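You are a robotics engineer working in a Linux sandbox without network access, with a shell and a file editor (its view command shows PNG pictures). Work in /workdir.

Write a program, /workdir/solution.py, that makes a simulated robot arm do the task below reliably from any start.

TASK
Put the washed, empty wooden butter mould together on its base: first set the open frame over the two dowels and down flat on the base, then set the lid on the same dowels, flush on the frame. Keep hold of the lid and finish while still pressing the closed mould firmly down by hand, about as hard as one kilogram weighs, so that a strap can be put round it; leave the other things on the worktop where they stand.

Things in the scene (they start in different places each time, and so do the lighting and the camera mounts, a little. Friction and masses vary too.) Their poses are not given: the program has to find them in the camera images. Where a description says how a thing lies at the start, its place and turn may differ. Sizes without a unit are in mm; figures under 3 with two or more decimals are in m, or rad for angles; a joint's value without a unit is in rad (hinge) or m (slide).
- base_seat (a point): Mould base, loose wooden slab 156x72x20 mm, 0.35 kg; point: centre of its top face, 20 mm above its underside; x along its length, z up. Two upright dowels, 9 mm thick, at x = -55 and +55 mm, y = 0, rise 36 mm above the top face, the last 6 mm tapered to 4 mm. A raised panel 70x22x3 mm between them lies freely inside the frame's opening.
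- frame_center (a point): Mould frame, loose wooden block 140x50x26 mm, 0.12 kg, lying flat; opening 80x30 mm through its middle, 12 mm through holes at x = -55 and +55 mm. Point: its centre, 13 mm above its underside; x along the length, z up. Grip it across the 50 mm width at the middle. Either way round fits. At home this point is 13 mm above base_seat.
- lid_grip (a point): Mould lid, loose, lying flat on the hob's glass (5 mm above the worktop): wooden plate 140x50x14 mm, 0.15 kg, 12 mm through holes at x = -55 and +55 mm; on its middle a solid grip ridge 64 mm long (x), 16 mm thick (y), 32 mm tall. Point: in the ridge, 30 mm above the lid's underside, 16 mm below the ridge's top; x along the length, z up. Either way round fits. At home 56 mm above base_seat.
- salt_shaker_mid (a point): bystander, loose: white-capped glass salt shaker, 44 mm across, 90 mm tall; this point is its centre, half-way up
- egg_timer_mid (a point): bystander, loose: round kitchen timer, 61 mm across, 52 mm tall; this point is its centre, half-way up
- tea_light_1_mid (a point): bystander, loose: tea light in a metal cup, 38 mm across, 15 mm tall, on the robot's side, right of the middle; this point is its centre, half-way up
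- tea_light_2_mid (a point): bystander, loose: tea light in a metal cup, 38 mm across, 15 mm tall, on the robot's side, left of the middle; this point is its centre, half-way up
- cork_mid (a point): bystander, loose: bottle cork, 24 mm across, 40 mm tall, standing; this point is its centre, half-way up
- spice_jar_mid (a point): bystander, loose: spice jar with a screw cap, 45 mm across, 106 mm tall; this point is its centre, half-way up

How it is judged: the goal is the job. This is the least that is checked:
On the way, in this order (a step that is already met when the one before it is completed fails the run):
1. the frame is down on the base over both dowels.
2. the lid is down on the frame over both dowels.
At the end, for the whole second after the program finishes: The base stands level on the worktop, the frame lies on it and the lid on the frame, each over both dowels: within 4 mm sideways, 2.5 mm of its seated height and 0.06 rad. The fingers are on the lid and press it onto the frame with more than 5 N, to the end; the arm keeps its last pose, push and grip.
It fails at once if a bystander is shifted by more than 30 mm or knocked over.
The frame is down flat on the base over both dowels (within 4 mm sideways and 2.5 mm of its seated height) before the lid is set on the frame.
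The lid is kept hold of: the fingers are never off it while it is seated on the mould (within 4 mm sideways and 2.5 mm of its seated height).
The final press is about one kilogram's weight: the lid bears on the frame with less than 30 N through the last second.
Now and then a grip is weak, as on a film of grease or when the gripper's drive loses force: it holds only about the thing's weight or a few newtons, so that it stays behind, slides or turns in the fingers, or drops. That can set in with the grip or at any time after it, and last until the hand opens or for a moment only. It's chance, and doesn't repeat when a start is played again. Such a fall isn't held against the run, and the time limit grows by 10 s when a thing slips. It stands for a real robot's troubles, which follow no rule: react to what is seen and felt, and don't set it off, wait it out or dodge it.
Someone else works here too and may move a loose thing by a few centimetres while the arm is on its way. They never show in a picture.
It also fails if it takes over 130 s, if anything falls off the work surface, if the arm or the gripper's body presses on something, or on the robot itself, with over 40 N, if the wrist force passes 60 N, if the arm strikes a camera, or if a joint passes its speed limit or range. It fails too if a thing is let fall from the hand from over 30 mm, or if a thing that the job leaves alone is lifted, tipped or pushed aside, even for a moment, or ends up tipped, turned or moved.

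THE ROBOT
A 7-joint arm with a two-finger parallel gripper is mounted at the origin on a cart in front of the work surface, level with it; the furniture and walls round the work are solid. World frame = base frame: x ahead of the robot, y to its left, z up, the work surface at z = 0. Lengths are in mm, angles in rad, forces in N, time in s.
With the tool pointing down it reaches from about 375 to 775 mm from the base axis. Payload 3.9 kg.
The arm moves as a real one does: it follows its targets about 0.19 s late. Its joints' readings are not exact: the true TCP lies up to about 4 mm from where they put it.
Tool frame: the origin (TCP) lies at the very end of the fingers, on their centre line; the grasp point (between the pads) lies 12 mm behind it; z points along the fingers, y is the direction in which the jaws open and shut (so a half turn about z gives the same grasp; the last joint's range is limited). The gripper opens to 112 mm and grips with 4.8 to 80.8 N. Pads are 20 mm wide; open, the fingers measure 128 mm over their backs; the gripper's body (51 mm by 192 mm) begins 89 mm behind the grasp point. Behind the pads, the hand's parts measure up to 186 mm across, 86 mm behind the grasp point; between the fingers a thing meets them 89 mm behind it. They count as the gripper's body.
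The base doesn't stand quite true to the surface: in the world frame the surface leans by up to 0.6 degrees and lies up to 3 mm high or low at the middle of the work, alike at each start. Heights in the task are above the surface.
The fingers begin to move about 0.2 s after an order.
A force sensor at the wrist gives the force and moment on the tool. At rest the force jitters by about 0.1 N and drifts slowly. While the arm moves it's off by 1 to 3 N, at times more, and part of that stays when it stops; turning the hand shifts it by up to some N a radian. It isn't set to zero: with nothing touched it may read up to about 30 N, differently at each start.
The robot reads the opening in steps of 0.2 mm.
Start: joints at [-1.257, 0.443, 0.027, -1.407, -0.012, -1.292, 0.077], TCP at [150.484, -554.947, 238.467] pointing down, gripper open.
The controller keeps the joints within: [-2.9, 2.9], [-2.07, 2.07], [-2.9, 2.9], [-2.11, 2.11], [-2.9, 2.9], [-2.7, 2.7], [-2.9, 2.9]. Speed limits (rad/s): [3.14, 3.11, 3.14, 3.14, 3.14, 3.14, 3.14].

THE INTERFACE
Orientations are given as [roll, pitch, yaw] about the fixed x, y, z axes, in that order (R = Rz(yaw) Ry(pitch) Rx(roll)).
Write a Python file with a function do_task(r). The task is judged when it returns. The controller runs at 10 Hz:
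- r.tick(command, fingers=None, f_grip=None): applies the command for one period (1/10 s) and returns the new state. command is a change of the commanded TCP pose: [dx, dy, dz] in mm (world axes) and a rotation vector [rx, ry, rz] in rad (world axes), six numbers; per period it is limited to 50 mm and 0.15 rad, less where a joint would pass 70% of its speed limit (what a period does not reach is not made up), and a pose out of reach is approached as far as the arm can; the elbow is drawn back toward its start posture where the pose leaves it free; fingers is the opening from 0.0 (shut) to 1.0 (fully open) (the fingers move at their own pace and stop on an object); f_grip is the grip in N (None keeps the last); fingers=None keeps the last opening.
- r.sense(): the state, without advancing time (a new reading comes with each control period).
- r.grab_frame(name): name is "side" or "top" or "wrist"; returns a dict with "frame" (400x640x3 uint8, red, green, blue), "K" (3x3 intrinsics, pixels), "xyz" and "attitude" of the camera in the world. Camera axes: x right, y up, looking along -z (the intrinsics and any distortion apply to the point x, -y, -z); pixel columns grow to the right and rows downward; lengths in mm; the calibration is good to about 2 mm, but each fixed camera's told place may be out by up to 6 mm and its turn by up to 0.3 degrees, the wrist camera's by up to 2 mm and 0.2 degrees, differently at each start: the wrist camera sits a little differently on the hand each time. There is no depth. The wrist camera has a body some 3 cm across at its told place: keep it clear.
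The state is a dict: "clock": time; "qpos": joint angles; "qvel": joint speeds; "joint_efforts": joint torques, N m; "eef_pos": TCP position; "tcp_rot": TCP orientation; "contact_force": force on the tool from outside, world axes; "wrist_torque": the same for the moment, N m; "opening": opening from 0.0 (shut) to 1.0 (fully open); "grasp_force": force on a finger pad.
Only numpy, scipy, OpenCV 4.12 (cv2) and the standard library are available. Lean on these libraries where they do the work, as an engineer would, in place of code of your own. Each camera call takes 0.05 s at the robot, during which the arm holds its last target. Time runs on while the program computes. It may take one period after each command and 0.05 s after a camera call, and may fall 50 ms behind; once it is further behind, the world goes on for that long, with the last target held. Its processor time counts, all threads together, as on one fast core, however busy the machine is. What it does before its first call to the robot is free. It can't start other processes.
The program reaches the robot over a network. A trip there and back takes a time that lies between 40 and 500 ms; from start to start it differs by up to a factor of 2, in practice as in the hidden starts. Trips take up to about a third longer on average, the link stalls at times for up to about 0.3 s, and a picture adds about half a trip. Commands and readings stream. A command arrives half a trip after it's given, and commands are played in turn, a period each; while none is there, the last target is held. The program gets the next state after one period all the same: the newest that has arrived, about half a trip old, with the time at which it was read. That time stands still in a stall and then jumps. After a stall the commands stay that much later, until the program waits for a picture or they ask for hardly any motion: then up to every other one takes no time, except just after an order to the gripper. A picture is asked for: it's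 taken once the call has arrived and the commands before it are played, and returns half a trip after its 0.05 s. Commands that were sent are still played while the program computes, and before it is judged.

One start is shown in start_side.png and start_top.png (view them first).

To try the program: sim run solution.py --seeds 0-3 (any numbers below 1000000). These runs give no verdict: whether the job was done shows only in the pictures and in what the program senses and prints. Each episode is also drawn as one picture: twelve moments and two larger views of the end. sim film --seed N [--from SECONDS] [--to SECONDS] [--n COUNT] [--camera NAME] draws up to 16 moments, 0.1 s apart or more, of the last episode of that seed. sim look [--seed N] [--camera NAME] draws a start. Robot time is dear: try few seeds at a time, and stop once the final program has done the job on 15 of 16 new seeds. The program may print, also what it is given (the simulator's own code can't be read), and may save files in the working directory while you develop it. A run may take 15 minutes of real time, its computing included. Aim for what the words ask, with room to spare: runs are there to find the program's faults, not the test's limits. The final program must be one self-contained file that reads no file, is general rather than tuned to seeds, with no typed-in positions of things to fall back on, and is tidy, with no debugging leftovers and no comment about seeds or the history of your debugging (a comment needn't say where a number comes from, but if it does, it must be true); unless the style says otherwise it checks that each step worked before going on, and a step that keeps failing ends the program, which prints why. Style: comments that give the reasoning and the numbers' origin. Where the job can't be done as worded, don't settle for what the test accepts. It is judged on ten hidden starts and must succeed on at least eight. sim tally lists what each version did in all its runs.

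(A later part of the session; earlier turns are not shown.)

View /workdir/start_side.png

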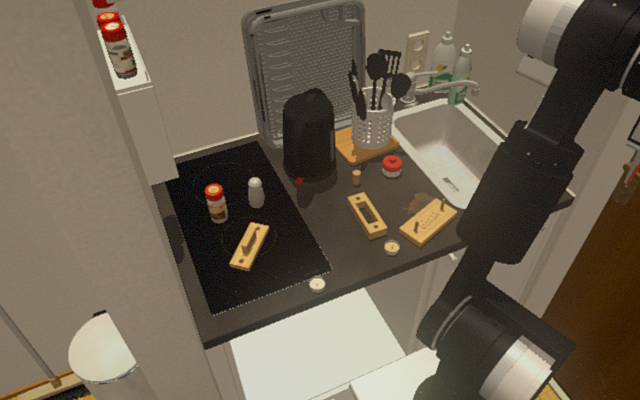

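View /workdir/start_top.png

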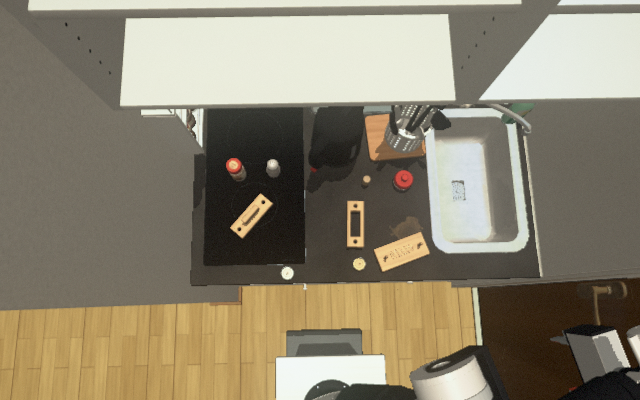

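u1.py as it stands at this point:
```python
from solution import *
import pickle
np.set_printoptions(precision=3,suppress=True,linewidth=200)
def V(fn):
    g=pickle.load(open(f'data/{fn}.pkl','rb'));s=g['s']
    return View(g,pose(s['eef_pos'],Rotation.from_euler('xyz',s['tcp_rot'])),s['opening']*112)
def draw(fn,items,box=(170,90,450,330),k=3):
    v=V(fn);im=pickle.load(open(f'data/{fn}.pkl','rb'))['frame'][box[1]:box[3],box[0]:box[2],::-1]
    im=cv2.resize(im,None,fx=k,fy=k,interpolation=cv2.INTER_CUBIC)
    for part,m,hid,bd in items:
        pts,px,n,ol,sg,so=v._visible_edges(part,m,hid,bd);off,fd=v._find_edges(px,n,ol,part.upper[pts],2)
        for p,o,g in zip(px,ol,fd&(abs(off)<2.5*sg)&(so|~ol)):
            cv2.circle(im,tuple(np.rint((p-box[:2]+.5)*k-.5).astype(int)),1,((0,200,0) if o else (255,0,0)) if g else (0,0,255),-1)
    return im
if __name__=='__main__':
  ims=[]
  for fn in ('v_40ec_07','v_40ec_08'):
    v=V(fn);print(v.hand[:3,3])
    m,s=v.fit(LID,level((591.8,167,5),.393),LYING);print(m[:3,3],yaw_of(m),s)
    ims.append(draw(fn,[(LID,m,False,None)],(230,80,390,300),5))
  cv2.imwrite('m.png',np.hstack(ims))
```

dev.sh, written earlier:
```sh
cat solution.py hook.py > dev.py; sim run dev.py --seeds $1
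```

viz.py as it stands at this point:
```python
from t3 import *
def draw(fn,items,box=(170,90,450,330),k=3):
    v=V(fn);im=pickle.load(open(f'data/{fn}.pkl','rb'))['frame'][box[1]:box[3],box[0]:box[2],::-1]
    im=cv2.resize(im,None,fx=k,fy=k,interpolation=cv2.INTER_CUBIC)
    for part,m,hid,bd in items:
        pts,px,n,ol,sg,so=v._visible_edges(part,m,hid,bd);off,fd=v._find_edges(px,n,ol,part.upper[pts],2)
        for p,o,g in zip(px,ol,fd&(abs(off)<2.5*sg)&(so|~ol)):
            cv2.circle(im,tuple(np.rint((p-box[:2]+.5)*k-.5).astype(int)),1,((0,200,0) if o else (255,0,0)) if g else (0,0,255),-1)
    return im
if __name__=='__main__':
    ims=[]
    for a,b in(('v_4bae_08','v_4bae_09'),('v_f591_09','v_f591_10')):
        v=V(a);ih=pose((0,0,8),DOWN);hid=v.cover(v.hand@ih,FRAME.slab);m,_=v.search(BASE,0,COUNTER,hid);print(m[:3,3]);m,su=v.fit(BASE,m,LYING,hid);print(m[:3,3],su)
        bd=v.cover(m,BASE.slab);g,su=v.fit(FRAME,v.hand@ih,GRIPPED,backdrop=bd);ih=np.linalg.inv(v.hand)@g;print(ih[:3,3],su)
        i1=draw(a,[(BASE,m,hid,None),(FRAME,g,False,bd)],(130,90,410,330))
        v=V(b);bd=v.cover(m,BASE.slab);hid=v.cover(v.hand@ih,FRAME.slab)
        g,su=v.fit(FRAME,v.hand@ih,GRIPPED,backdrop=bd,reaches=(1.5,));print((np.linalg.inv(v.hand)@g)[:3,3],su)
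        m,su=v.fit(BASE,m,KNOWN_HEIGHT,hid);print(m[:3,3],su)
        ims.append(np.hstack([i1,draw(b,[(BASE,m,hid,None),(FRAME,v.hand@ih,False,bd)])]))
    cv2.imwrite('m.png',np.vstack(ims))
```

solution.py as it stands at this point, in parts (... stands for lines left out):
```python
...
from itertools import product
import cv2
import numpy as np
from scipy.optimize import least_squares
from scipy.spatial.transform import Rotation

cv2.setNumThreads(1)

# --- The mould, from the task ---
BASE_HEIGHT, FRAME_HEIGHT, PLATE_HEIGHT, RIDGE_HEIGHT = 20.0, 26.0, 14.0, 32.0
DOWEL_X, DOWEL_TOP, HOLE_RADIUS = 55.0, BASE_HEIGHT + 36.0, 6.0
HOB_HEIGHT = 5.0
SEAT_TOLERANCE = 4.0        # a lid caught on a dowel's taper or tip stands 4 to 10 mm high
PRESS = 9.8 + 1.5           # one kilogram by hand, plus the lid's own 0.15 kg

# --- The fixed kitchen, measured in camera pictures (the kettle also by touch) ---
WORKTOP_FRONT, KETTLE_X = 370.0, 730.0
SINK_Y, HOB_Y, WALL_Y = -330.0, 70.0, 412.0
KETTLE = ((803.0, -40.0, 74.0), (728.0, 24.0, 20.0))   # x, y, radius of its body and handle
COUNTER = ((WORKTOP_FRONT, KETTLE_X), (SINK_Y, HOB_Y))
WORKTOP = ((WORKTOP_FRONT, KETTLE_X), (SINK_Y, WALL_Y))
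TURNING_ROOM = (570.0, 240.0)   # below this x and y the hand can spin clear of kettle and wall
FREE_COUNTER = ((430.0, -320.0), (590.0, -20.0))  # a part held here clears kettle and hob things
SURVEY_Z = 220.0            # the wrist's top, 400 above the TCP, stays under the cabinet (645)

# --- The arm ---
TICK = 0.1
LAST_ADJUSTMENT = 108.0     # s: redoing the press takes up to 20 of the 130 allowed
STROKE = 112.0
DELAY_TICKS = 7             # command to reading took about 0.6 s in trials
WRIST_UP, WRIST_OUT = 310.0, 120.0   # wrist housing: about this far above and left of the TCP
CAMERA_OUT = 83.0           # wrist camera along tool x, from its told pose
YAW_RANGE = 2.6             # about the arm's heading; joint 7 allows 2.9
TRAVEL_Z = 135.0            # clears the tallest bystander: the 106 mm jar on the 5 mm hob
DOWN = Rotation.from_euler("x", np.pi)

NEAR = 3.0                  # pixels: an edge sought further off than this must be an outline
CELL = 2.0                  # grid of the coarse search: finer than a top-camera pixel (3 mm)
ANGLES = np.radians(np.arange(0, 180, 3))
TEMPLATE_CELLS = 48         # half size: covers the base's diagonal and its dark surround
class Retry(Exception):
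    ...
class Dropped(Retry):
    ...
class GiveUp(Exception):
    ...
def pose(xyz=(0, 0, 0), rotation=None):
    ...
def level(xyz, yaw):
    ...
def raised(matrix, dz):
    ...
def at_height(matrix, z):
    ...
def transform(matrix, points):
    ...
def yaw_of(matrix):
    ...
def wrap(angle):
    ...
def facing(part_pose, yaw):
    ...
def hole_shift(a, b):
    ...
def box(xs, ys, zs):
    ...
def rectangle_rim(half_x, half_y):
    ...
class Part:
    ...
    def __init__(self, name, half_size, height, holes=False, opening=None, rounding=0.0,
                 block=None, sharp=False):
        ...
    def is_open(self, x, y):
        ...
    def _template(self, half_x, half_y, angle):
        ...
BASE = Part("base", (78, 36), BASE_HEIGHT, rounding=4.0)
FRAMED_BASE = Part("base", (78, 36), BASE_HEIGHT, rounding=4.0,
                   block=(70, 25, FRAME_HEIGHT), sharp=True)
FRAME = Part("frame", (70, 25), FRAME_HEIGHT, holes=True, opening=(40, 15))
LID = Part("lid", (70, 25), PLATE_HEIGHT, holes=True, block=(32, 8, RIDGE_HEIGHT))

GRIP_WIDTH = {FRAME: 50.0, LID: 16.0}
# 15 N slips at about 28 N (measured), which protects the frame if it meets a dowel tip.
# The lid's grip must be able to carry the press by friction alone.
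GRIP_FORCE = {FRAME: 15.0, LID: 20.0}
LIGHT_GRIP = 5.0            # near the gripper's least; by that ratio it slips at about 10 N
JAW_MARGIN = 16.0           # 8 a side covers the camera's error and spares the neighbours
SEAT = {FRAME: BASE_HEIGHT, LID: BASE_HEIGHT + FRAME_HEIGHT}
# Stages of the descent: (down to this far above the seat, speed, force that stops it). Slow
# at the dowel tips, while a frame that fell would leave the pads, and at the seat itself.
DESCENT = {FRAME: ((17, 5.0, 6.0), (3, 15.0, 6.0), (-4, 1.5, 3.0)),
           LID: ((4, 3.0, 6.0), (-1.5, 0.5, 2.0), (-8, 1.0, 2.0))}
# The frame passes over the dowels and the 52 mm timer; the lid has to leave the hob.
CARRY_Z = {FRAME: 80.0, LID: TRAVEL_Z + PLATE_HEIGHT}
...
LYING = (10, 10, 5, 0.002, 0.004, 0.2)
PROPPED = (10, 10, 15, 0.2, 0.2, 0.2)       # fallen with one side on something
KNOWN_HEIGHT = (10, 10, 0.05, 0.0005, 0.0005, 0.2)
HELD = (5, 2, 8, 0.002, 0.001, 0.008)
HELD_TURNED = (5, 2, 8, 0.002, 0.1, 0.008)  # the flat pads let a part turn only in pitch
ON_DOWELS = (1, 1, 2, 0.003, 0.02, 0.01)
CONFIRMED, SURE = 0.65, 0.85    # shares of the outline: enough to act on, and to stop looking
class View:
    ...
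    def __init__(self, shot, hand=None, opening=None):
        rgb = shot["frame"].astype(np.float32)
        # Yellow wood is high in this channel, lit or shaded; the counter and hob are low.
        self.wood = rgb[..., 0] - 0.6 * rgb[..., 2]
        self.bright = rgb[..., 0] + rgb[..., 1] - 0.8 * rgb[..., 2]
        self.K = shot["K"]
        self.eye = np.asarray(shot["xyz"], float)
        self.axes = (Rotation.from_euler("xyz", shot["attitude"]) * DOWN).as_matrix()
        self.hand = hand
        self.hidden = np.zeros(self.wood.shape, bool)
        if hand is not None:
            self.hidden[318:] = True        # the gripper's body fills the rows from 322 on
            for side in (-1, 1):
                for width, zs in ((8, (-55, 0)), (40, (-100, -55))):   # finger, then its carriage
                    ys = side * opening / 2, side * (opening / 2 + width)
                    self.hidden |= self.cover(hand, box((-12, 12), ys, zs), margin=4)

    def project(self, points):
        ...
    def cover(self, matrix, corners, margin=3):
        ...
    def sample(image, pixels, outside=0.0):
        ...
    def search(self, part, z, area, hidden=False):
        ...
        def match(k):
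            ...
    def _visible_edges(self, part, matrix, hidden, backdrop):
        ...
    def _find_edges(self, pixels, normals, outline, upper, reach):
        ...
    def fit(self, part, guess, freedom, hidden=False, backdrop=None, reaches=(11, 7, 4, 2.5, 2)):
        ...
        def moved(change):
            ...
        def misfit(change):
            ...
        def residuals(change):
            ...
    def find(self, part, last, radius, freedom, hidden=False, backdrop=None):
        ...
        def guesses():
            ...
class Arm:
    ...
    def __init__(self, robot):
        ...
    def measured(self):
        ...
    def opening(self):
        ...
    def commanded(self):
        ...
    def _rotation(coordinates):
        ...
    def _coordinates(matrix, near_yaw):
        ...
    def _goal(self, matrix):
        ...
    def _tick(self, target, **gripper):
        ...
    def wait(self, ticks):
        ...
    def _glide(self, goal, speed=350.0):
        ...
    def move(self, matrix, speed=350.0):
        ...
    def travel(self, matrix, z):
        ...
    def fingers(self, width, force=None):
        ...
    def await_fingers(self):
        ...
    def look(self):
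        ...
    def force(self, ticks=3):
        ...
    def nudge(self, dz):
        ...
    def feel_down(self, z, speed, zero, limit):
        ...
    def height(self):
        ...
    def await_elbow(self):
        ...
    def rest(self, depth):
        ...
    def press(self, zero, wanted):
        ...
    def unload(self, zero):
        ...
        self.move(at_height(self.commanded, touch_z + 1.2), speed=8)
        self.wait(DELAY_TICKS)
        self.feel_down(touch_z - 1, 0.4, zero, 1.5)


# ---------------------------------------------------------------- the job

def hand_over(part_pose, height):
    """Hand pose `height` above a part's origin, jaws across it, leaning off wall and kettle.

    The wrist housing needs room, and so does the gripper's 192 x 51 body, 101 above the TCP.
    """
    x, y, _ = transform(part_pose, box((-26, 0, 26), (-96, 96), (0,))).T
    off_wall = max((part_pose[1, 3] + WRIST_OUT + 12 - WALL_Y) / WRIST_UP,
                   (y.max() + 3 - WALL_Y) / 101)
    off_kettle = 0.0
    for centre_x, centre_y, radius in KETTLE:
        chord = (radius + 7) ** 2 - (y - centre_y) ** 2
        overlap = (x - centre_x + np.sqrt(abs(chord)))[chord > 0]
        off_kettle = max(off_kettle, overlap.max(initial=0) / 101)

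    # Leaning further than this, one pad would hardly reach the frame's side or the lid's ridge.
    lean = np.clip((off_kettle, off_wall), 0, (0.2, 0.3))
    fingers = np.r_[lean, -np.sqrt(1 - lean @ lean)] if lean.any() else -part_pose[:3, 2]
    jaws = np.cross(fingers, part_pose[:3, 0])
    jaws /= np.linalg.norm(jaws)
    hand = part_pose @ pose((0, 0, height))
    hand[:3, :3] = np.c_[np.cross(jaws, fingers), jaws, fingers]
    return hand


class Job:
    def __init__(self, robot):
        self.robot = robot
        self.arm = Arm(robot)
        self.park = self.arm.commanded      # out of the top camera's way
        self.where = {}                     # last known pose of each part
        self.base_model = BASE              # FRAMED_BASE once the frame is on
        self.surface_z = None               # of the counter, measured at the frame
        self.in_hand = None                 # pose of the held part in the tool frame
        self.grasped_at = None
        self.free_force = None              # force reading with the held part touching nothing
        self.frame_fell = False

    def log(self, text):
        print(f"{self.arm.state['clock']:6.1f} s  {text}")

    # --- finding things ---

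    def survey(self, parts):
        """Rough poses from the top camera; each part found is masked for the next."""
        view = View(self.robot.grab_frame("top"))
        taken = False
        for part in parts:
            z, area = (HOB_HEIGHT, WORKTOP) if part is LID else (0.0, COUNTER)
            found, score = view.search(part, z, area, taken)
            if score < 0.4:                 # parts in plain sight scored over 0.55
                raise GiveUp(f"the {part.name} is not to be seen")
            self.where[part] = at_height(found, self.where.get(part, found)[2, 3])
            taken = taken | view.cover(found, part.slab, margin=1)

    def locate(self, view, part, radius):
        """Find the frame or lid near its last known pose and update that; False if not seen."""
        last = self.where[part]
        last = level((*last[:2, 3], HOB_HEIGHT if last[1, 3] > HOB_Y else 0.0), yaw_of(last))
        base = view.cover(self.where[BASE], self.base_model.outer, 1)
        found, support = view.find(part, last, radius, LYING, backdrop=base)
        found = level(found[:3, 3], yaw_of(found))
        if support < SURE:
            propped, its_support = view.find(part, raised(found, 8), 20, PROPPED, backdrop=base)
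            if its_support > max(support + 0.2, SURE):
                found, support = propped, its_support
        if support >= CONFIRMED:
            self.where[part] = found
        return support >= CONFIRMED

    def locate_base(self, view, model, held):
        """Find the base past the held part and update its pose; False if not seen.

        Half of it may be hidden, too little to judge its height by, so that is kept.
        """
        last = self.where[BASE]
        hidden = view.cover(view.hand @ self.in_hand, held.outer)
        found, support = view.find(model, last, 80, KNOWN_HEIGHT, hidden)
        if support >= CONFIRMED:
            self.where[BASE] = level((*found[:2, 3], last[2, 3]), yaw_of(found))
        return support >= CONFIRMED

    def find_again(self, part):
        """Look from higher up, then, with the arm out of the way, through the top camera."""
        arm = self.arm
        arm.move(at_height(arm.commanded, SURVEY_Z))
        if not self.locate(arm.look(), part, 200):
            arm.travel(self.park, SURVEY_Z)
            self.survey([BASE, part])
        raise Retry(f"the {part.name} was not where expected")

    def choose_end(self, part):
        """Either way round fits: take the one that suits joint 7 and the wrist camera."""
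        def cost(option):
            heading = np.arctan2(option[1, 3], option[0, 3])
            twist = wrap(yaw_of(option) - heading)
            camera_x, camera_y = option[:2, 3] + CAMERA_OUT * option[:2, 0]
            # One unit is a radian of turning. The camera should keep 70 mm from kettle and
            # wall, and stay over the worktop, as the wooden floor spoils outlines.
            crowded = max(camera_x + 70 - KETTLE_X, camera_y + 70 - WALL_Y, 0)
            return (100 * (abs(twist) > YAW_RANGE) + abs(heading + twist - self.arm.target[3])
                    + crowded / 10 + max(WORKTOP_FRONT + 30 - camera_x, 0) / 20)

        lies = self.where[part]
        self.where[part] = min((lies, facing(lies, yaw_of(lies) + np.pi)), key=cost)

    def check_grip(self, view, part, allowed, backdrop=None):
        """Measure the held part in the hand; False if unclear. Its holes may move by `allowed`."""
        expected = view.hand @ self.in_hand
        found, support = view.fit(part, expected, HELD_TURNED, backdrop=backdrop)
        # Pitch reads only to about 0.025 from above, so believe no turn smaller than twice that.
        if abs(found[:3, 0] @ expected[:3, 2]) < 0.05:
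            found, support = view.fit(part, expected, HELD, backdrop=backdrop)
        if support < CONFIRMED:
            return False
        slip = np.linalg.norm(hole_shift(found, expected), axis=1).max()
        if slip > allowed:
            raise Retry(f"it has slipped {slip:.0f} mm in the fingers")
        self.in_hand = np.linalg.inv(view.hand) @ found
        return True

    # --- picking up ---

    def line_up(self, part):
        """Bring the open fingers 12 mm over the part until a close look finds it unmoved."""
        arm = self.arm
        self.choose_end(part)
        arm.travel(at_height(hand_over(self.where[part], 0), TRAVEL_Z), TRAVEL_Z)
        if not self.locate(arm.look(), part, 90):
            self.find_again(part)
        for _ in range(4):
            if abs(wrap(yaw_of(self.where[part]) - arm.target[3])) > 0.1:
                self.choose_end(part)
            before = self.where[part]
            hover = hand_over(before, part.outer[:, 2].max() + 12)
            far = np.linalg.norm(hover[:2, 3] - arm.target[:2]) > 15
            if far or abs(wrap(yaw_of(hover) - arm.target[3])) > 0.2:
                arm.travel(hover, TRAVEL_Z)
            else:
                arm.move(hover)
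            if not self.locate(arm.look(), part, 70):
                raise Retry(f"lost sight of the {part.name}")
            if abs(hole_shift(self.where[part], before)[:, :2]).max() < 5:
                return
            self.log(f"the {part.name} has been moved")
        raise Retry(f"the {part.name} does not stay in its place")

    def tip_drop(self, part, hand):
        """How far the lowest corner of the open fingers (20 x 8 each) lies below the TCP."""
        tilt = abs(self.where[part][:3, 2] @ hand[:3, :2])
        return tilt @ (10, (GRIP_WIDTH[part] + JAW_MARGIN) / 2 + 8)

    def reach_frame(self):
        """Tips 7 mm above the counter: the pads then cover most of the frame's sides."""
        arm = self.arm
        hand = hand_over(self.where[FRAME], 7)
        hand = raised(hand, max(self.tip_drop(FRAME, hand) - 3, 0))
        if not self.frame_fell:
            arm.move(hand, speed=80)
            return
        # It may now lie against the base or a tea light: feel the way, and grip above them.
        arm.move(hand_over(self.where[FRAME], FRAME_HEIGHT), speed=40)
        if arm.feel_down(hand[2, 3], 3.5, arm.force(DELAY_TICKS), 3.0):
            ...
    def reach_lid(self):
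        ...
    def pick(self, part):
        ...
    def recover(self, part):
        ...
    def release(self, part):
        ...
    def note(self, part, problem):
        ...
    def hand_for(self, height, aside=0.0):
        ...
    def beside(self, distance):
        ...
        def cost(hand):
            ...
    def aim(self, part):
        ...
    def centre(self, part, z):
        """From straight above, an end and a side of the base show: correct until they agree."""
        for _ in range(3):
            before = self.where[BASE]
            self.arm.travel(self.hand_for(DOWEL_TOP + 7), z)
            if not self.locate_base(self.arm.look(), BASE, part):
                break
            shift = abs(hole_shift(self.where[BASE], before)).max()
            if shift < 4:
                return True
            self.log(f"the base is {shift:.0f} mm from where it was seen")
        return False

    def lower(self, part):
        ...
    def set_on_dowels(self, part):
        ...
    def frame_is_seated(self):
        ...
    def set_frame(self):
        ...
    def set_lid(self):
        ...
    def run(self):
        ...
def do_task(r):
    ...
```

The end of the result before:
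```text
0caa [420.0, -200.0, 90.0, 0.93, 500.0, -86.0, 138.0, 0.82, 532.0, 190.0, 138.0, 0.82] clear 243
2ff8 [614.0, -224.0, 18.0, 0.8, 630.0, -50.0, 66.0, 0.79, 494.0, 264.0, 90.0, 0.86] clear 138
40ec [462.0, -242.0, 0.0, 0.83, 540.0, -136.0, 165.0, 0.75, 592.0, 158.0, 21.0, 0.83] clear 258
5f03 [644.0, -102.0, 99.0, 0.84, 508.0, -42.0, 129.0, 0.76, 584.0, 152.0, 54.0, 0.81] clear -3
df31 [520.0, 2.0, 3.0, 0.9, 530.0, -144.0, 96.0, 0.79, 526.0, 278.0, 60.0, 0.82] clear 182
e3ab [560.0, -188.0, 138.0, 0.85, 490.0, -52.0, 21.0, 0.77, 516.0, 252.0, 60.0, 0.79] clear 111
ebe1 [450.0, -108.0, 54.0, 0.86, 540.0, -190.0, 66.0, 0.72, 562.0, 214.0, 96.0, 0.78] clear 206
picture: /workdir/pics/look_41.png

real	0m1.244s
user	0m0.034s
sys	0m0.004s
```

```bash
cd /workdir && ls data | head -60 | tr '\n' ' '; ls old | head; ls pics | tr '\n' ' ' | cut -c1-1500; python3 - <<'E'
import cv2,glob,numpy as np,re
fs={}
for f in sorted(glob.glob('pics/film_*_*.png'),key=lambda f:int(f.split('_')[1])):
    fs[int(f.split('_')[2][:-4])]=f
ims=[]
for s,f in sorted(fs.items()):
    im=cv2.imread(f)
    if im.shape!=(1125,1200,3):continue
    c=cv2.resize(im[40:190,50:260],None,fx=1.4,fy=1.4);cv2.putText(c,str(s),(5,200),0,.7,(0,255,0),2);ims.append(c)
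while len(ims)%6: ims.append(ims[0]*0)
cv2.imwrite('m.png',np.vstack([np.hstack(ims[i:i+6]) for i in range(0,len(ims),6)]))
E
```

View /workdir/m.png

```text
e1.pkl e1_b0.pkl e1_b40.pkl e1_b90.pkl e1_cab.pkl e1_cab2.pkl e1_frame130.pkl e1_frame60.pkl e1_frame8.pkl e1_grip.pkl e1_k_side.pkl e1_k_top.pkl e1_kettle.pkl e1_l_top.pkl e1_lid130.pkl e1_lift.pkl e1_top.pkl e1_wall.pkl e1_wall_side.pkl e1_wall_top.pkl log_0caa.pkl log_0dd3.pkl log_1970.pkl log_2ff8.pkl log_326e.pkl log_40ec.pkl log_4230.pkl log_4bae.pkl log_5195.pkl log_5f03.pkl log_66e8.pkl log_73b7.pkl log_7cb6.pkl log_7d4f.pkl log_8370.pkl log_8926.pkl log_b50b.pkl log_df31.pkl log_e14f.pkl log_e3ab.pkl log_e920.pkl log_ebe1.pkl log_efe4.pkl log_f591.pkl v_0caa_00.pkl v_0caa_01.pkl v_0caa_02.pkl v_0caa_03.pkl v_0caa_04.pkl v_0caa_05.pkl v_0caa_06.pkl v_0caa_07.pkl v_0caa_08.pkl v_0caa_09.pkl v_0caa_10.pkl v_0caa_11.pkl v_2ff8_00.pkl v_2ff8_01.pkl v_2ff8_02.pkl v_2ff8_03.pkl v_0caa_00.pkl
v_0caa_01.pkl
v_0caa_02.pkl
v_0caa_03.pkl
v_0caa_04.pkl
v_0caa_05.pkl
v_0caa_06.pkl
v_0caa_07.pkl
v_0caa_08.pkl
v_0caa_09.pkl
film_10_1.png film_10_2.png film_12_1.png film_12_2.png film_16_1.png film_16_10.png film_16_3.png film_16_4.png film_19_10.png film_19_3.png film_19_4.png film_27_20.png film_27_21.png film_27_22.png film_27_23.png film_27_24.png film_27_25.png film_27_26.png film_27_27.png film_35_21.png film_35_30.png film_35_31.png film_35_32.png film_35_33.png film_35_34.png film_35_35.png film_35_36.png film_39_30.png film_39_33.png film_39_34.png film_39_35.png film_3_10.png film_43_100.png film_43_101.png film_43_102.png film_43_103.png film_44_102.png film_4_10.png film_50_104.png film_50_105.png film_50_106.png film_50_107.png film_50_108.png film_50_109.png film_52_104.png film_6_0.png film_6_1.png film_8_0.png film_8_1.png look_1.png look_11.png look_12.png look_13.png look_14.png look_15.png look_16.png look_17.png look_18.png look_19.png look_2.png look_20.png look_21.png look_22.png look_23.png look_24.png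 look_25.png look_26.png look_27.png look_28.png look_29.png look_3.png look_30.png look_31.png look_32.png look_33.png look_34.png look_35.png look_36.png look_37.png look_38.png look_39.png look_4.png look_40.png look_41.png look_5.png look_6.png look_7.png look_8.png look_9.png part_0_10.png part_1_10.png part_2_10.png
```

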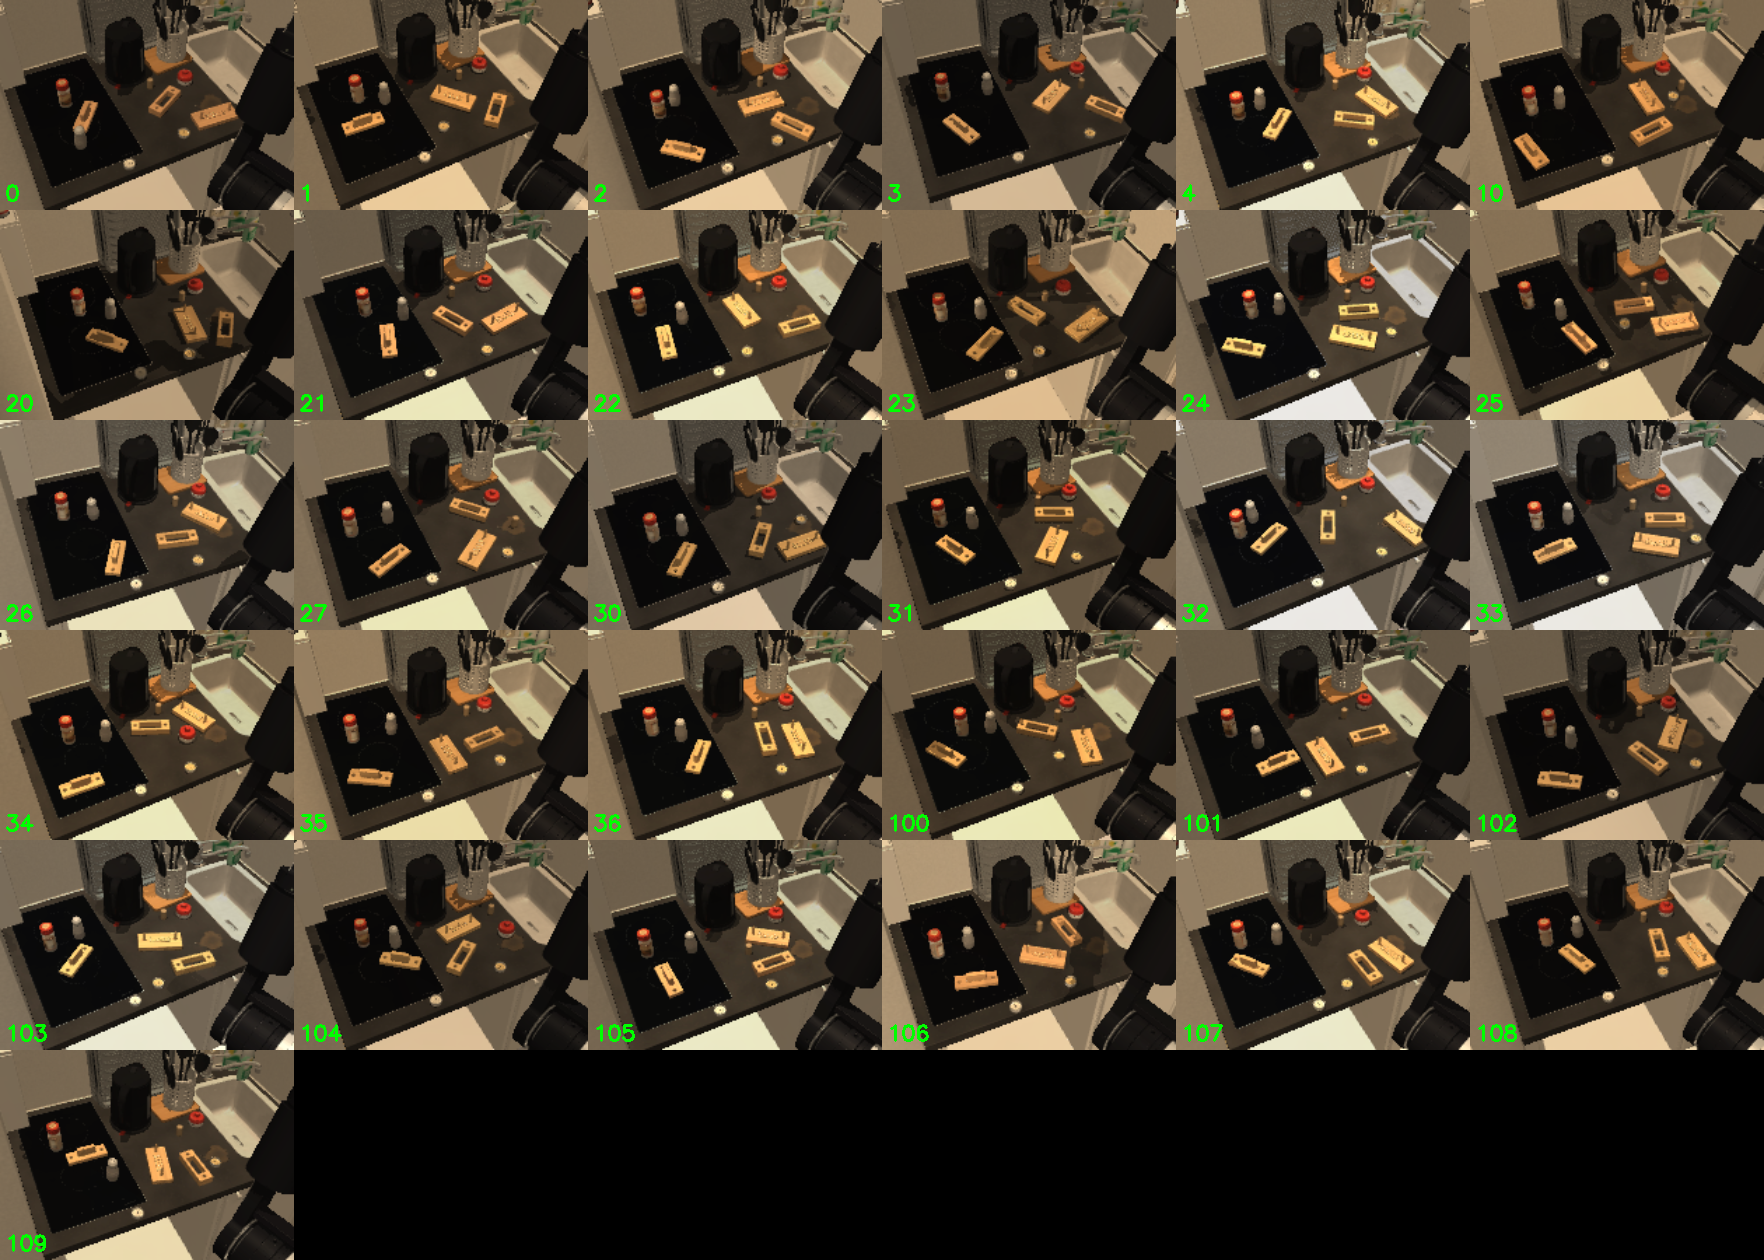

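```bash
cd /workdir && cp solution.py prev.py && python3 - <<'E'
s=open('solution.py').read()
def rep(a,b):
    global s
    assert s.count(a)==1,a
    s=s.replace(a,b)
rep("""        rgb = shot["frame"].astype(np.float32)
        # Yellow wood is high in this channel, lit or shaded; the counter and hob are low.
        self.wood = rgb[..., 0] - 0.6 * rgb[..., 2]
        self.bright = rgb[..., 0] + rgb[..., 1] - 0.8 * rgb[..., 2]
""","""        red, green, blue = cv2.split(shot["frame"].astype(np.float32))
        # Yellow wood is high in these channels, lit or shaded; the counter and hob are low.
        # Over the black hob the exposure can burn wood to white, so blue counts only up to 120.
        blue = np.minimum(blue, 120)
        self.wood = red - 0.6 * blue
        self.bright = red + green - 0.8 * blue
""")
open('solution.py','w').write(s)
E
python3 u1.py
cat > u3.py <<'E'
import solution as N, prev as O, pickle, glob, numpy as np, hashlib
from scipy.spatial.transform import Rotation
np.set_printoptions(precision=2,suppress=True,linewidth=200)
D={}
for f in sorted(glob.glob('data/v_*.pkl')+glob.glob('old/v_*.pkl')):
    g=pickle.load(open(f,'rb'));s=g['s']
    if g['xyz'][2]>700:
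        out=[]
        for M in (O,N):
            v=M.View(g);taken=False;row=[]
            for p in (M.BASE,M.FRAME,M.LID):
                z,a=(5,M.WORKTOP) if p is M.LID else (0,M.COUNTER)
                m,sc=v.search(p,z,a,taken);taken=taken|v.cover(m,p.slab,1);row+=[m[0,3],m[1,3],np.degrees(M.yaw_of(m)),sc]
            out.append(np.array(row))
        if f.endswith('00.pkl'):print(f,out[1]-out[0],out[1][3::4],out[1][:3])
        continue
    h=N.pose(s['eef_pos'],Rotation.from_euler('xyz',s['tcp_rot']))
    vo,vn=O.View(g,h,s['opening']*112),N.View(g,h,s['opening']*112)
    op=s['opening']*112
    if abs(op-50)<2: name,fr,gs='FRAME','HELD',h@N.pose((0,-1,7),N.DOWN)
    elif abs(op-16)<2: name,fr,gs='LID','HELD',h@N.pose((0,-1,16),N.DOWN)
    else:
        name='LID' if op<40 else 'FRAME';fr='LYING';gs=N.level((*h[:2,3],5*(op<40)),N.yaw_of(h))
    if fr=='HELD':
        a,sa=vo.fit(getattr(O,name),gs,O.HELD);b,sb=vn.fit(getattr(N,name),gs,N.HELD)
    else:
        a,sa=vo.find(getattr(O,name),gs,60,O.LYING);b,sb=vn.find(getattr(N,name),gs,60,N.LYING)
    if max(sa,sb)>.65:
        d=(np.linalg.inv(a)@b)[:3,3];D.setdefault((name,fr),[]).append([*d,sa,sb])
        if abs(sa-sb)>.08 or abs(d).max()>1:print('   ',f,name,fr,d,round(sa,2),round(sb,2),round(h[2,3]),round(b[2,3],1))
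for k,v in D.items():print(k,len(v),np.mean(v,0),np.std(v,0))
E
python3 u3.py
```

```bash
cd /workdir && cat > u4.py <<'E'
from u1 import *
ims=[]
for fn in ('v_5f03_04','v_2ff8_05','v_5f03_00'):
    g=pickle.load(open(f'data/{fn}.pkl','rb'));v=View(g);print(fn,g['xyz'],g['s']['eef_pos'])
    for z in (0,130):
        x,y=np.meshgrid(np.arange(900,500,-1.),np.arange(100,-400,-1.),indexing='ij')
        px=v.project(np.dstack([x,y,x*0+z])).astype(np.float32)
        im=cv2.remap(g['frame'][...,::-1].copy(),px,None,cv2.INTER_LINEAR)
        for X in (600,700,750,800):cv2.line(im,(0,900-X),(500,900-X),(0,255,0),1);cv2.putText(im,str(X),(0,900-X),0,.4,(0,255,0))
        for Y in (0,-100,-200,-300):cv2.line(im,(100-Y,0),(100-Y,400),(0,255,0),1)
        ims.append(im)
cv2.imwrite('m.png',np.vstack([np.hstack(ims[0::2]),np.hstack(ims[1::2])]))
E
python3 u4.py
```

View /workdir/m.png

```text
[592.19  158.147 135.274]
[591.586 166.855   6.149] 0.395253649216038 0.890625
[591.748 158.584 219.532]
[591.437 167.017   8.458] 0.391046334186302 0.8857142857142857
data/v_0caa_00.pkl [ 0.  0.  0.  0.  0.  0.  0. -0.  0.  0.  0. -0.] [0.93 0.82 0.82] [ 420. -200.   90.]
data/v_2ff8_00.pkl [ 0.  0.  0. -0.  0.  0.  0. -0.  0.  0.  0. -0.] [0.8  0.78 0.85] [ 614. -224.   18.]
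    data/v_2ff8_07.pkl LID LYING [-0.9   0.08 -1.73] 0.89 1.0 135 6.7
    data/v_2ff8_10.pkl LID HELD [ 0.05  0.02 -0.3 ] 0.63 0.74 80 67.3
data/v_40ec_00.pkl [ 0.  0.  0. -0.  0.  0.  0. -0.  0.  0.  0. -0.] [0.83 0.75 0.83] [ 462. -242.    0.]
    data/v_40ec_07.pkl LID LYING [-0.31  0.1  -1.11] 0.37 0.89 135 6.1
    data/v_40ec_08.pkl LID LYING [-0.36  0.05 -1.47] 0.76 0.89 220 8.4
    data/v_40ec_09.pkl LID LYING [-0.41  0.08 -1.33] 0.46 0.94 135 5.7
    data/v_40ec_10.pkl LID LYING [-0.21  0.02 -0.81] 0.52 0.93 220 7.7
    data/v_40ec_12.pkl LID LYING [-0.43  0.09 -1.28] 0.36 0.9 135 6.4
    data/v_40ec_13.pkl LID LYING [-0.38  0.04 -1.39] 0.87 0.84 220 8.4
    data/v_40ec_14.pkl LID LYING [-0.37  0.07 -1.21] 0.44 0.93 135 6.0
    data/v_40ec_15.pkl LID LYING [-0.24  0.05 -1.27] 0.64 0.93 220 7.5
    data/v_40ec_17.pkl LID LYING [-0.43  0.11 -1.26] 0.36 0.9 135 6.4
    data/v_40ec_18.pkl LID LYING [-0.36  0.05 -1.4 ] 0.79 0.86 220 8.4
data/v_5f03_00.pkl [ 0.  0.  0. -0.  0.  0.  0. -0.  0.  0.  0. -0.] [0.84 0.76 0.81] [ 644. -102.   99.]
data/v_df31_00.pkl [ 0.  0.  0. -0.  0.  0.  0. -0.  0.  0.  0. -0.] [0.9  0.79 0.82] [520.   2.   3.]
data/v_e3ab_00.pkl [ 0.  0.  0. -0.  0.  0.  0. -0.  0.  0.  0. -0.] [0.85 0.77 0.78] [ 560. -188.  138.]
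data/v_ebe1_00.pkl [ 0.  0.  0. -0.  0.  0.  0. -0.  0.  0.  0. -0.] [0.86 0.72 0.78] [ 450. -108.   54.]
    data/v_ebe1_07.pkl LID LYING [-0.33  0.02 -0.95] 0.89 1.0 135 6.8
old/v_0caa_00.pkl [ 0.  0.  0.  0.  0.  0.  0. -0.  0.  0.  0. -0.] [0.93 0.82 0.82] [ 420. -200.   90.]
old/v_0dd3_00.pkl [ 0.  0.  0. -0.  0.  0.  0. -0.  0.  0.  0. -0.] [0.79 0.82 0.81] [ 456. -252.   12.]
    old/v_0dd3_07.pkl LID LYING [-0.23  0.05 -0.75] 0.9 0.98 135 8.3
old/v_1970_00.pkl [ 0.    0.    0.   -0.    0.    0.    0.   -0.    0.    0.    0.   -0.01] [0.85 0.75 0.82] [606. -50.   6.]
    old/v_1970_08.pkl LID LYING [-0.14  0.02 -0.53] 0.87 1.0 64 4.7
    old/v_1970_11.pkl LID HELD [-1.03  0.02 -0.12] 0.22 0.69 80 80.7
old/v_2ff8_00.pkl [ 0.  0.  0. -0.  0.  0.  0. -0.  0.  0.  0. -0.] [0.8  0.78 0.85] [ 614. -224.   18.]
    old/v_2ff8_07.pkl LID LYING [-1.43  0.17 -2.58] 0.89 1.0 135 6.7
    old/v_2ff8_10.pkl LID HELD [ 0.    0.02 -0.34] 0.71 0.86 81 67.7
old/v_326e_00.pkl [ 0.  0.  0. -0.  0.  0.  0. -0.  0.  0.  0. -0.] [0.84 0.72 0.83] [ 468. -198.  108.]
old/v_4230_00.pkl [ 0.    0.    0.   -0.    0.    0.    0.   -0.01  0.    0.    0.   -0.01] [0.89 0.79 0.86] [474. -50.  51.]
old/v_66e8_00.pkl [ 0.  0.  0. -0.  0.  0.  0. -0.  0.  0.  0. -0.] [0.8  0.74 0.84] [ 444. -174.   75.]
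old/v_7cb6_00.pkl [ 0.  0.  0. -0.  0.  0.  0. -0.  0.  0.  0. -0.] [0.9  0.77 0.84] [488. -66. 135.]
    old/v_7cb6_07.pkl LID LYING [-0.38  0.1  -1.11] 0.89 0.89 135 8.6
old/v_8370_00.pkl [ 0.  0.  0. -0.  0.  0.  0. -0.  0.  0.  0. -0.] [0.81 0.79 0.79] [ 498. -202.   99.]
    old/v_8370_07.pkl LID LYING [-0.19  0.1  -1.09] 0.99 0.99 135 8.6
old/v_8926_00.pkl [ 0.  0.  0. -0.  0.  0.  0. -0.  0.  0.  0. -0.] [0.79 0.76 0.82] [ 570. -206.   33.]
old/v_b50b_00.pkl [ 0.  0.  0. -0.  0.  0.  0. -0.  0.  0.  0. -0.] [0.87 0.73 0.83] [456. -76. 129.]
old/v_df31_00.pkl [ 0.  0.  0. -0.  0.  0.  0. -0.  0.  0.  0. -0.] [0.9  0.79 0.82] [520.   2.   3.]
old/v_e14f_00.pkl [ 0.  0.  0.  0.  0.  0.  0. -0.  0.  0.  0.  0.] [0.87 0.69 0.8 ] [ 518. -128.  171.]
old/v_e920_00.pkl [ 0.  0.  0. -0.  0.  0.  0. -0.  0.  0.  0. -0.] [0.8  0.79 0.83] [ 506. -200.  171.]
old/v_ebe1_00.pkl [ 0.  0.  0. -0.  0.  0.  0. -0.  0.  0.  0. -0.] [0.86 0.72 0.78] [ 450. -108.   54.]
    old/v_ebe1_07.pkl LID LYING [-0.3   0.01 -0.93] 0.9 1.0 135 6.9
('FRAME', 'LYING') 50 [-0.05  0.01 -0.33  0.99  0.99] [0.04 0.02 0.14 0.03 0.03]
('FRAME', 'HELD') 49 [-0.02  0.02 -0.23  0.95  0.95] [0.02 0.02 0.11 0.07 0.07]
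('LID', 'LYING') 58 [-0.2   0.04 -0.73  0.9   0.98] [0.22 0.04 0.44 0.18 0.04]
('LID', 'HELD') 58 [-0.    0.03 -0.37  0.94  0.95] [0.17 0.03 0.22 0.15 0.11]
```

```text
v_5f03_04 [ 551.726 -201.07   266.396] [ 549.378 -117.044   75.008]
v_2ff8_05 [ 531.784 -235.679  262.853] [ 623.007 -214.792   77.13 ]
v_5f03_00 [ 285.928   12.745 1350.937] [ 150.44  -554.585  237.835]
```

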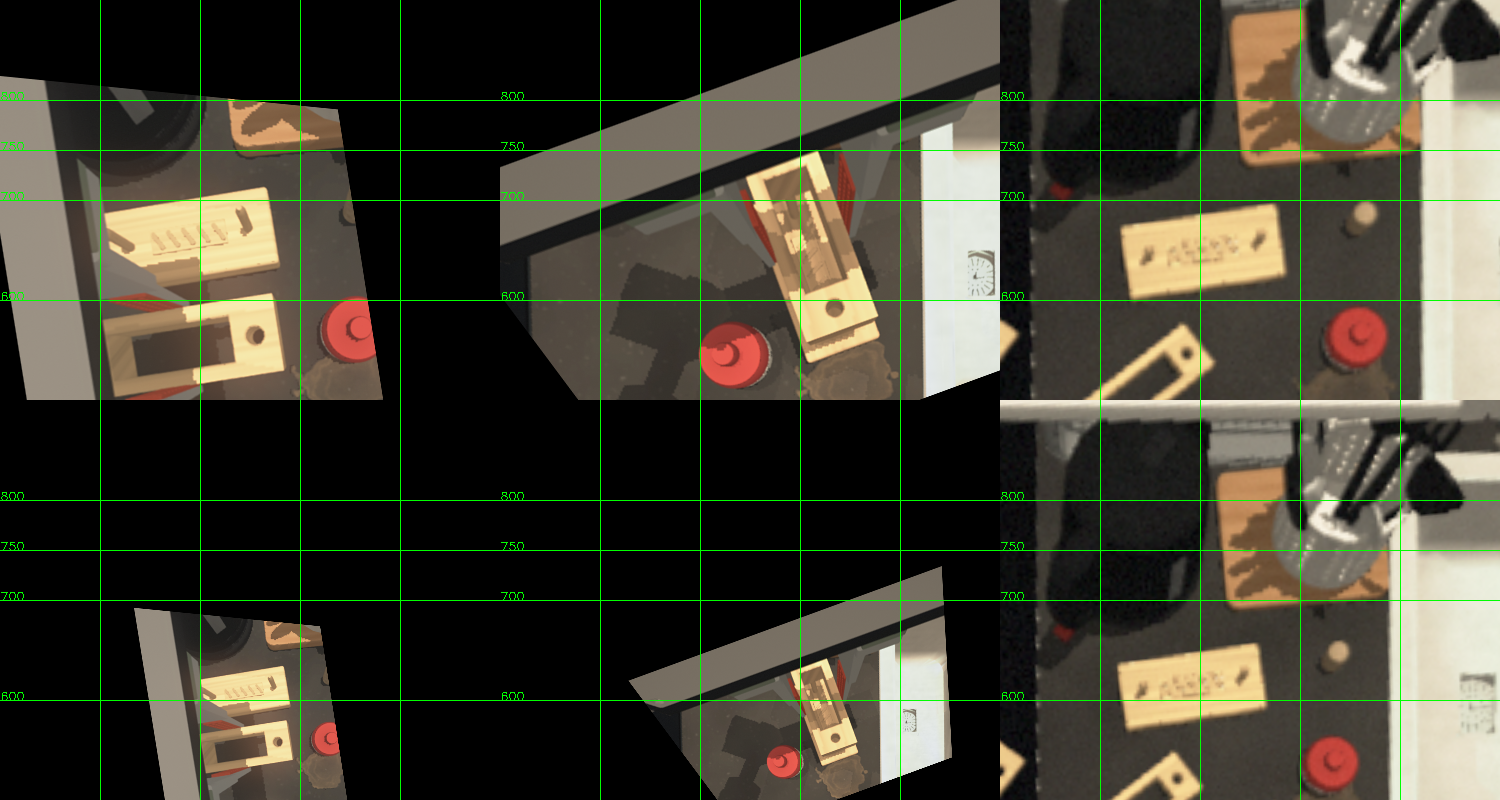

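```bash
cd /workdir && python3 - <<'E'
s=open('solution.py').read()
def rep(a,b):
    global s
    assert s.count(a)==1,a
    s=s.replace(a,b)
rep('''def hand_over(part_pose, height):
    """Hand pose `height` above a part's origin, jaws across it, leaning off wall and kettle.

    The wrist housing needs room, and so does the gripper's 192 x 51 body, 101 above the TCP.
    """
    x, y, _ = transform(part_pose, box((-26, 0, 26), (-96, 96), (0,))).T
    off_wall = max((part_pose[1, 3] + WRIST_OUT + 12 - WALL_Y) / WRIST_UP,
                   (y.max() + 3 - WALL_Y) / 101)
    off_kettle = 0.0
    for centre_x, centre_y, radius in KETTLE:
        chord = (radius + 7) ** 2 - (y - centre_y) ** 2
        overlap = (x - centre_x + np.sqrt(abs(chord)))[chord > 0]
        off_kettle = max(off_kettle, overlap.max(initial=0) / 101)
''','''def kettle_overlap(part_pose, margin=7.0):
    """How far an upright hand over a part must come back in x to clear the kettle by margin."""
    x, y, _ = transform(part_pose, BODY_ENDS).T
    centre_x, centre_y, radius = np.array(KETTLE).T[..., None]
    chord = (radius + margin) ** 2 - (y - centre_y) ** 2
    return (x - centre_x + np.sqrt(abs(chord)))[chord > 0].max(initial=0.0)


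def hand_over(part_pose, height):
    """Hand pose `height` above a part's origin, jaws across it, leaning off wall and kettle."""
    off_wall = max((part_pose[1, 3] + WRIST_OUT + 12 - WALL_Y) / WRIST_UP,
                   (transform(part_pose, BODY_ENDS)[:, 1].max() + 3 - WALL_Y) / BODY_UP)
    off_kettle = kettle_overlap(part_pose) / BODY_UP
''')
rep('''CAMERA_OUT = 83.0 ''','''BODY_UP = 101.0             # the gripper's body begins 89 behind the grasp point, that 12 behind
BODY_ENDS = np.array(list(product((-26, 0, 26), (-96, 96), (0,))))     # of its 51 x 192 outline
CAMERA_OUT = 83.0 ''')
rep("89 behind the grasp point, that 12 behind","89 + 12 behind the TCP")
rep('''    # --- picking up ---
''','''    # --- picking up ---

    def make_room(self):
        """Slide the base towards the robot, by a dowel, if the kettle leaves the hand no room.

        Frame and lid must go on level, so there the hand cannot lean as it does to pick them up.
        """
        arm = self.arm
        if not kettle_overlap(self.where[BASE], margin=22):     # the top camera may be 15 out
            return
        # A dowel allows any yaw: turn the camera, and the body's far end, away from the kettle.
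        x, y, z = self.where[BASE][:3, 3]
        turn = Rotation.from_euler("z", np.arctan2(y, x) - 2.4) * DOWN
        arm.fingers(DOWEL_WIDTH + JAW_MARGIN)
        for _ in range(3):
            arm.travel(pose((x - 30, y, TRAVEL_Z), turn), TRAVEL_Z)
            found, support = arm.look().find(BASE, self.where[BASE], 60, LYING)
            if support < CONFIRMED:
                raise Retry("the base is not to be seen beside the kettle")
            self.where[BASE] = level((*found[:2, 3], z), yaw_of(found))
            overlap = kettle_overlap(found)
            if not overlap:
                return
            self.log(f"sliding the base {overlap + 3:.0f} mm away from the kettle")
            # The nearer dowel, or of two about equal the right one; tips 10 above the panel.
            dowels = transform(self.where[BASE], box((-DOWEL_X, DOWEL_X), (0,), (BASE_HEIGHT + 13,)))
            dowel = min(dowels, key=lambda place: place[0] + 0.2 * place[1])
            arm.travel(pose(dowel, turn), TRAVEL_Z)
            arm.fingers(0, DOWEL_GRIP)
            arm.await_fingers()
            # Rising a little keeps the arm from bearing down on it as it slides.
            arm.move(pose(dowel + (-overlap - 3, 0, 1.5), turn), speed=30)
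            arm.wait(DELAY_TICKS)
            arm.fingers(DOWEL_WIDTH + JAW_MARGIN)
            arm.await_fingers()
        raise GiveUp("the base stays too close to the kettle")
''')
rep("DOWEL_X, DOWEL_TOP, HOLE_RADIUS = 55.0, BASE_HEIGHT + 36.0, 6.0","DOWEL_X, DOWEL_WIDTH, DOWEL_TOP, HOLE_RADIUS = 55.0, 9.0, BASE_HEIGHT + 36.0, 6.0")
rep("JAW_MARGIN = 16.0 ","DOWEL_GRIP = 40.0           # so the base, 3.4 N acting 55 mm off the dowel, follows unturned\nJAW_MARGIN = 16.0 ")
rep("""        arm = self.arm
        self.pick(FRAME)
""","""        arm = self.arm
        self.make_room()
        self.pick(FRAME)
""")
rep("""            before = self.where[BASE]
            self.arm.travel(self.hand_for(DOWEL_TOP + 7), z)
""","""            before = self.where[BASE]
            if kettle_overlap(before, margin=2):
                raise Retry("the base is too close to the kettle")
            self.arm.travel(self.hand_for(DOWEL_TOP + 7), z)
""")
rep("""            dowels = transform(self.where[BASE], box((-DOWEL_X, DOWEL_X), (0,), (BASE_HEIGHT + 13,)))
            dowel = min(dowels, key=lambda place: place[0] + 0.2 * place[1])
""","""            dowels = box((-DOWEL_X, DOWEL_X), (0,), (BASE_HEIGHT + 13,))
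            dowel = min(transform(self.where[BASE], dowels), key=lambda at: at[0] + 0.2 * at[1])
""")
open('solution.py','w').write(s)
E
awk 'length>100{print FILENAME":"FNR}' solution.py; python3 -m pyflakes solution.py; python3 - <<'E'
import solution as N, prev as O, numpy as np
r=np.random.default_rng(0);d=0
for _ in range(2000):
    p=N.level((r.uniform(420,680),r.uniform(-280,350),0),r.uniform(-3,3));d=max(d,abs(N.hand_over(p,7)-O.hand_over(p,7)).max())
print(d,N.kettle_overlap(N.level((654.5,-97,0),-1.39)),N.kettle_overlap(N.level((644,-102,0),np.radians(99)),22))
E
bash dev.sh 104,108
```

```text
0 21.012540889264855 25.35745097412999
seed 104: ran (29.34 s, 0.08 s of it while the program computed)
  peaks (forces smoothed over 0.04 s; joint_speed as a share of its limit): {'wrist_N': 33.11, 'joint_speed': 0.44}
  printed:
    ID 5f03
          ly base [655.4 -99.9   0.7] 1.734  1.0
       7.0 s  sliding the base 25 mm away from the kettle
          ly base [ 636.4 -100.6    0.6] 1.703  1.0
      14.7 s  sliding the base 6 mm away from the kettle
          ly base [ 636.1 -101.7    0.7] 1.695  1.0
      21.4 s  sliding the base 5 mm away from the kettle
    Stopped: the base stays too close to the kettle
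          after [0.4 0.2 0.2 0.3 0.1]
seed 108: ran (70.7 s, 0.42 s of it while the program computed)
  peaks (forces smoothed over 0.04 s; joint_speed as a share of its limit): {'wrist_N': 9.46, 'joint_speed': 0.18}; upsets: ['mould_frame was moved 27 mm at 3.4 s']
  printed:
    ID 40ec
          ly frame [ 547.5 -133.1   27.3] -0.424  0.09
          ly frame [ 524.7 -149.    -1.6] -0.264  1.0
          ly frame [ 524.7 -148.9   -1.8] -0.263  1.0
          held frame [ 0.2 -1.1  7.1] 0.0 0.001 1.0
          held frame [ 0.2 -1.1  7. ] 0.0 0.001 0.98
          contact -0.13 t 25.1
      28.4 s  the frame is in place
          ly lid [591.6 166.8   6.2] 0.396  0.9
          ly lid [591.3 166.7   4.9] 0.395  0.98
          held lid [-0.5 -1.1 15.5] 0.001 0.0 1.0
          kh base [ 464.1 -234.2   -2. ] 0.003  0.77
          kh base [ 480.3 -234.1   -2. ] 0.004  0.09
          kh base [ 464.1 -234.2   -2. ] 0.003  0.77
          kh base [ 480.5 -234.1   -2. ] 0.004  0.09
          kh base [ 480.5 -256.3   -2. ] 0.004  0.07
          kh base [ 480.9 -214.2   -2. ] 0.01  0.05
          kh base [ 453.9 -234.2   -2. ] 0.004  0.0
          kh base [ 507. -234.   -2.] 0.004  0.19
          held lid [-0.7 -1.1 16.3] 0.001 -0.0 0.96
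          contact -0.12 t 65.5
      67.1 s  the lid bears 10.1 N, -0.1 mm off its expected height
      67.1 s  the lid is in place
          after [-0.3 -0.2  0.  -0.1 -0.1]
seed 104 drawn, picture: /workdir/pics/film_54_104.png
seed 108 drawn, picture: /workdir/pics/film_54_108.png
2 run
```

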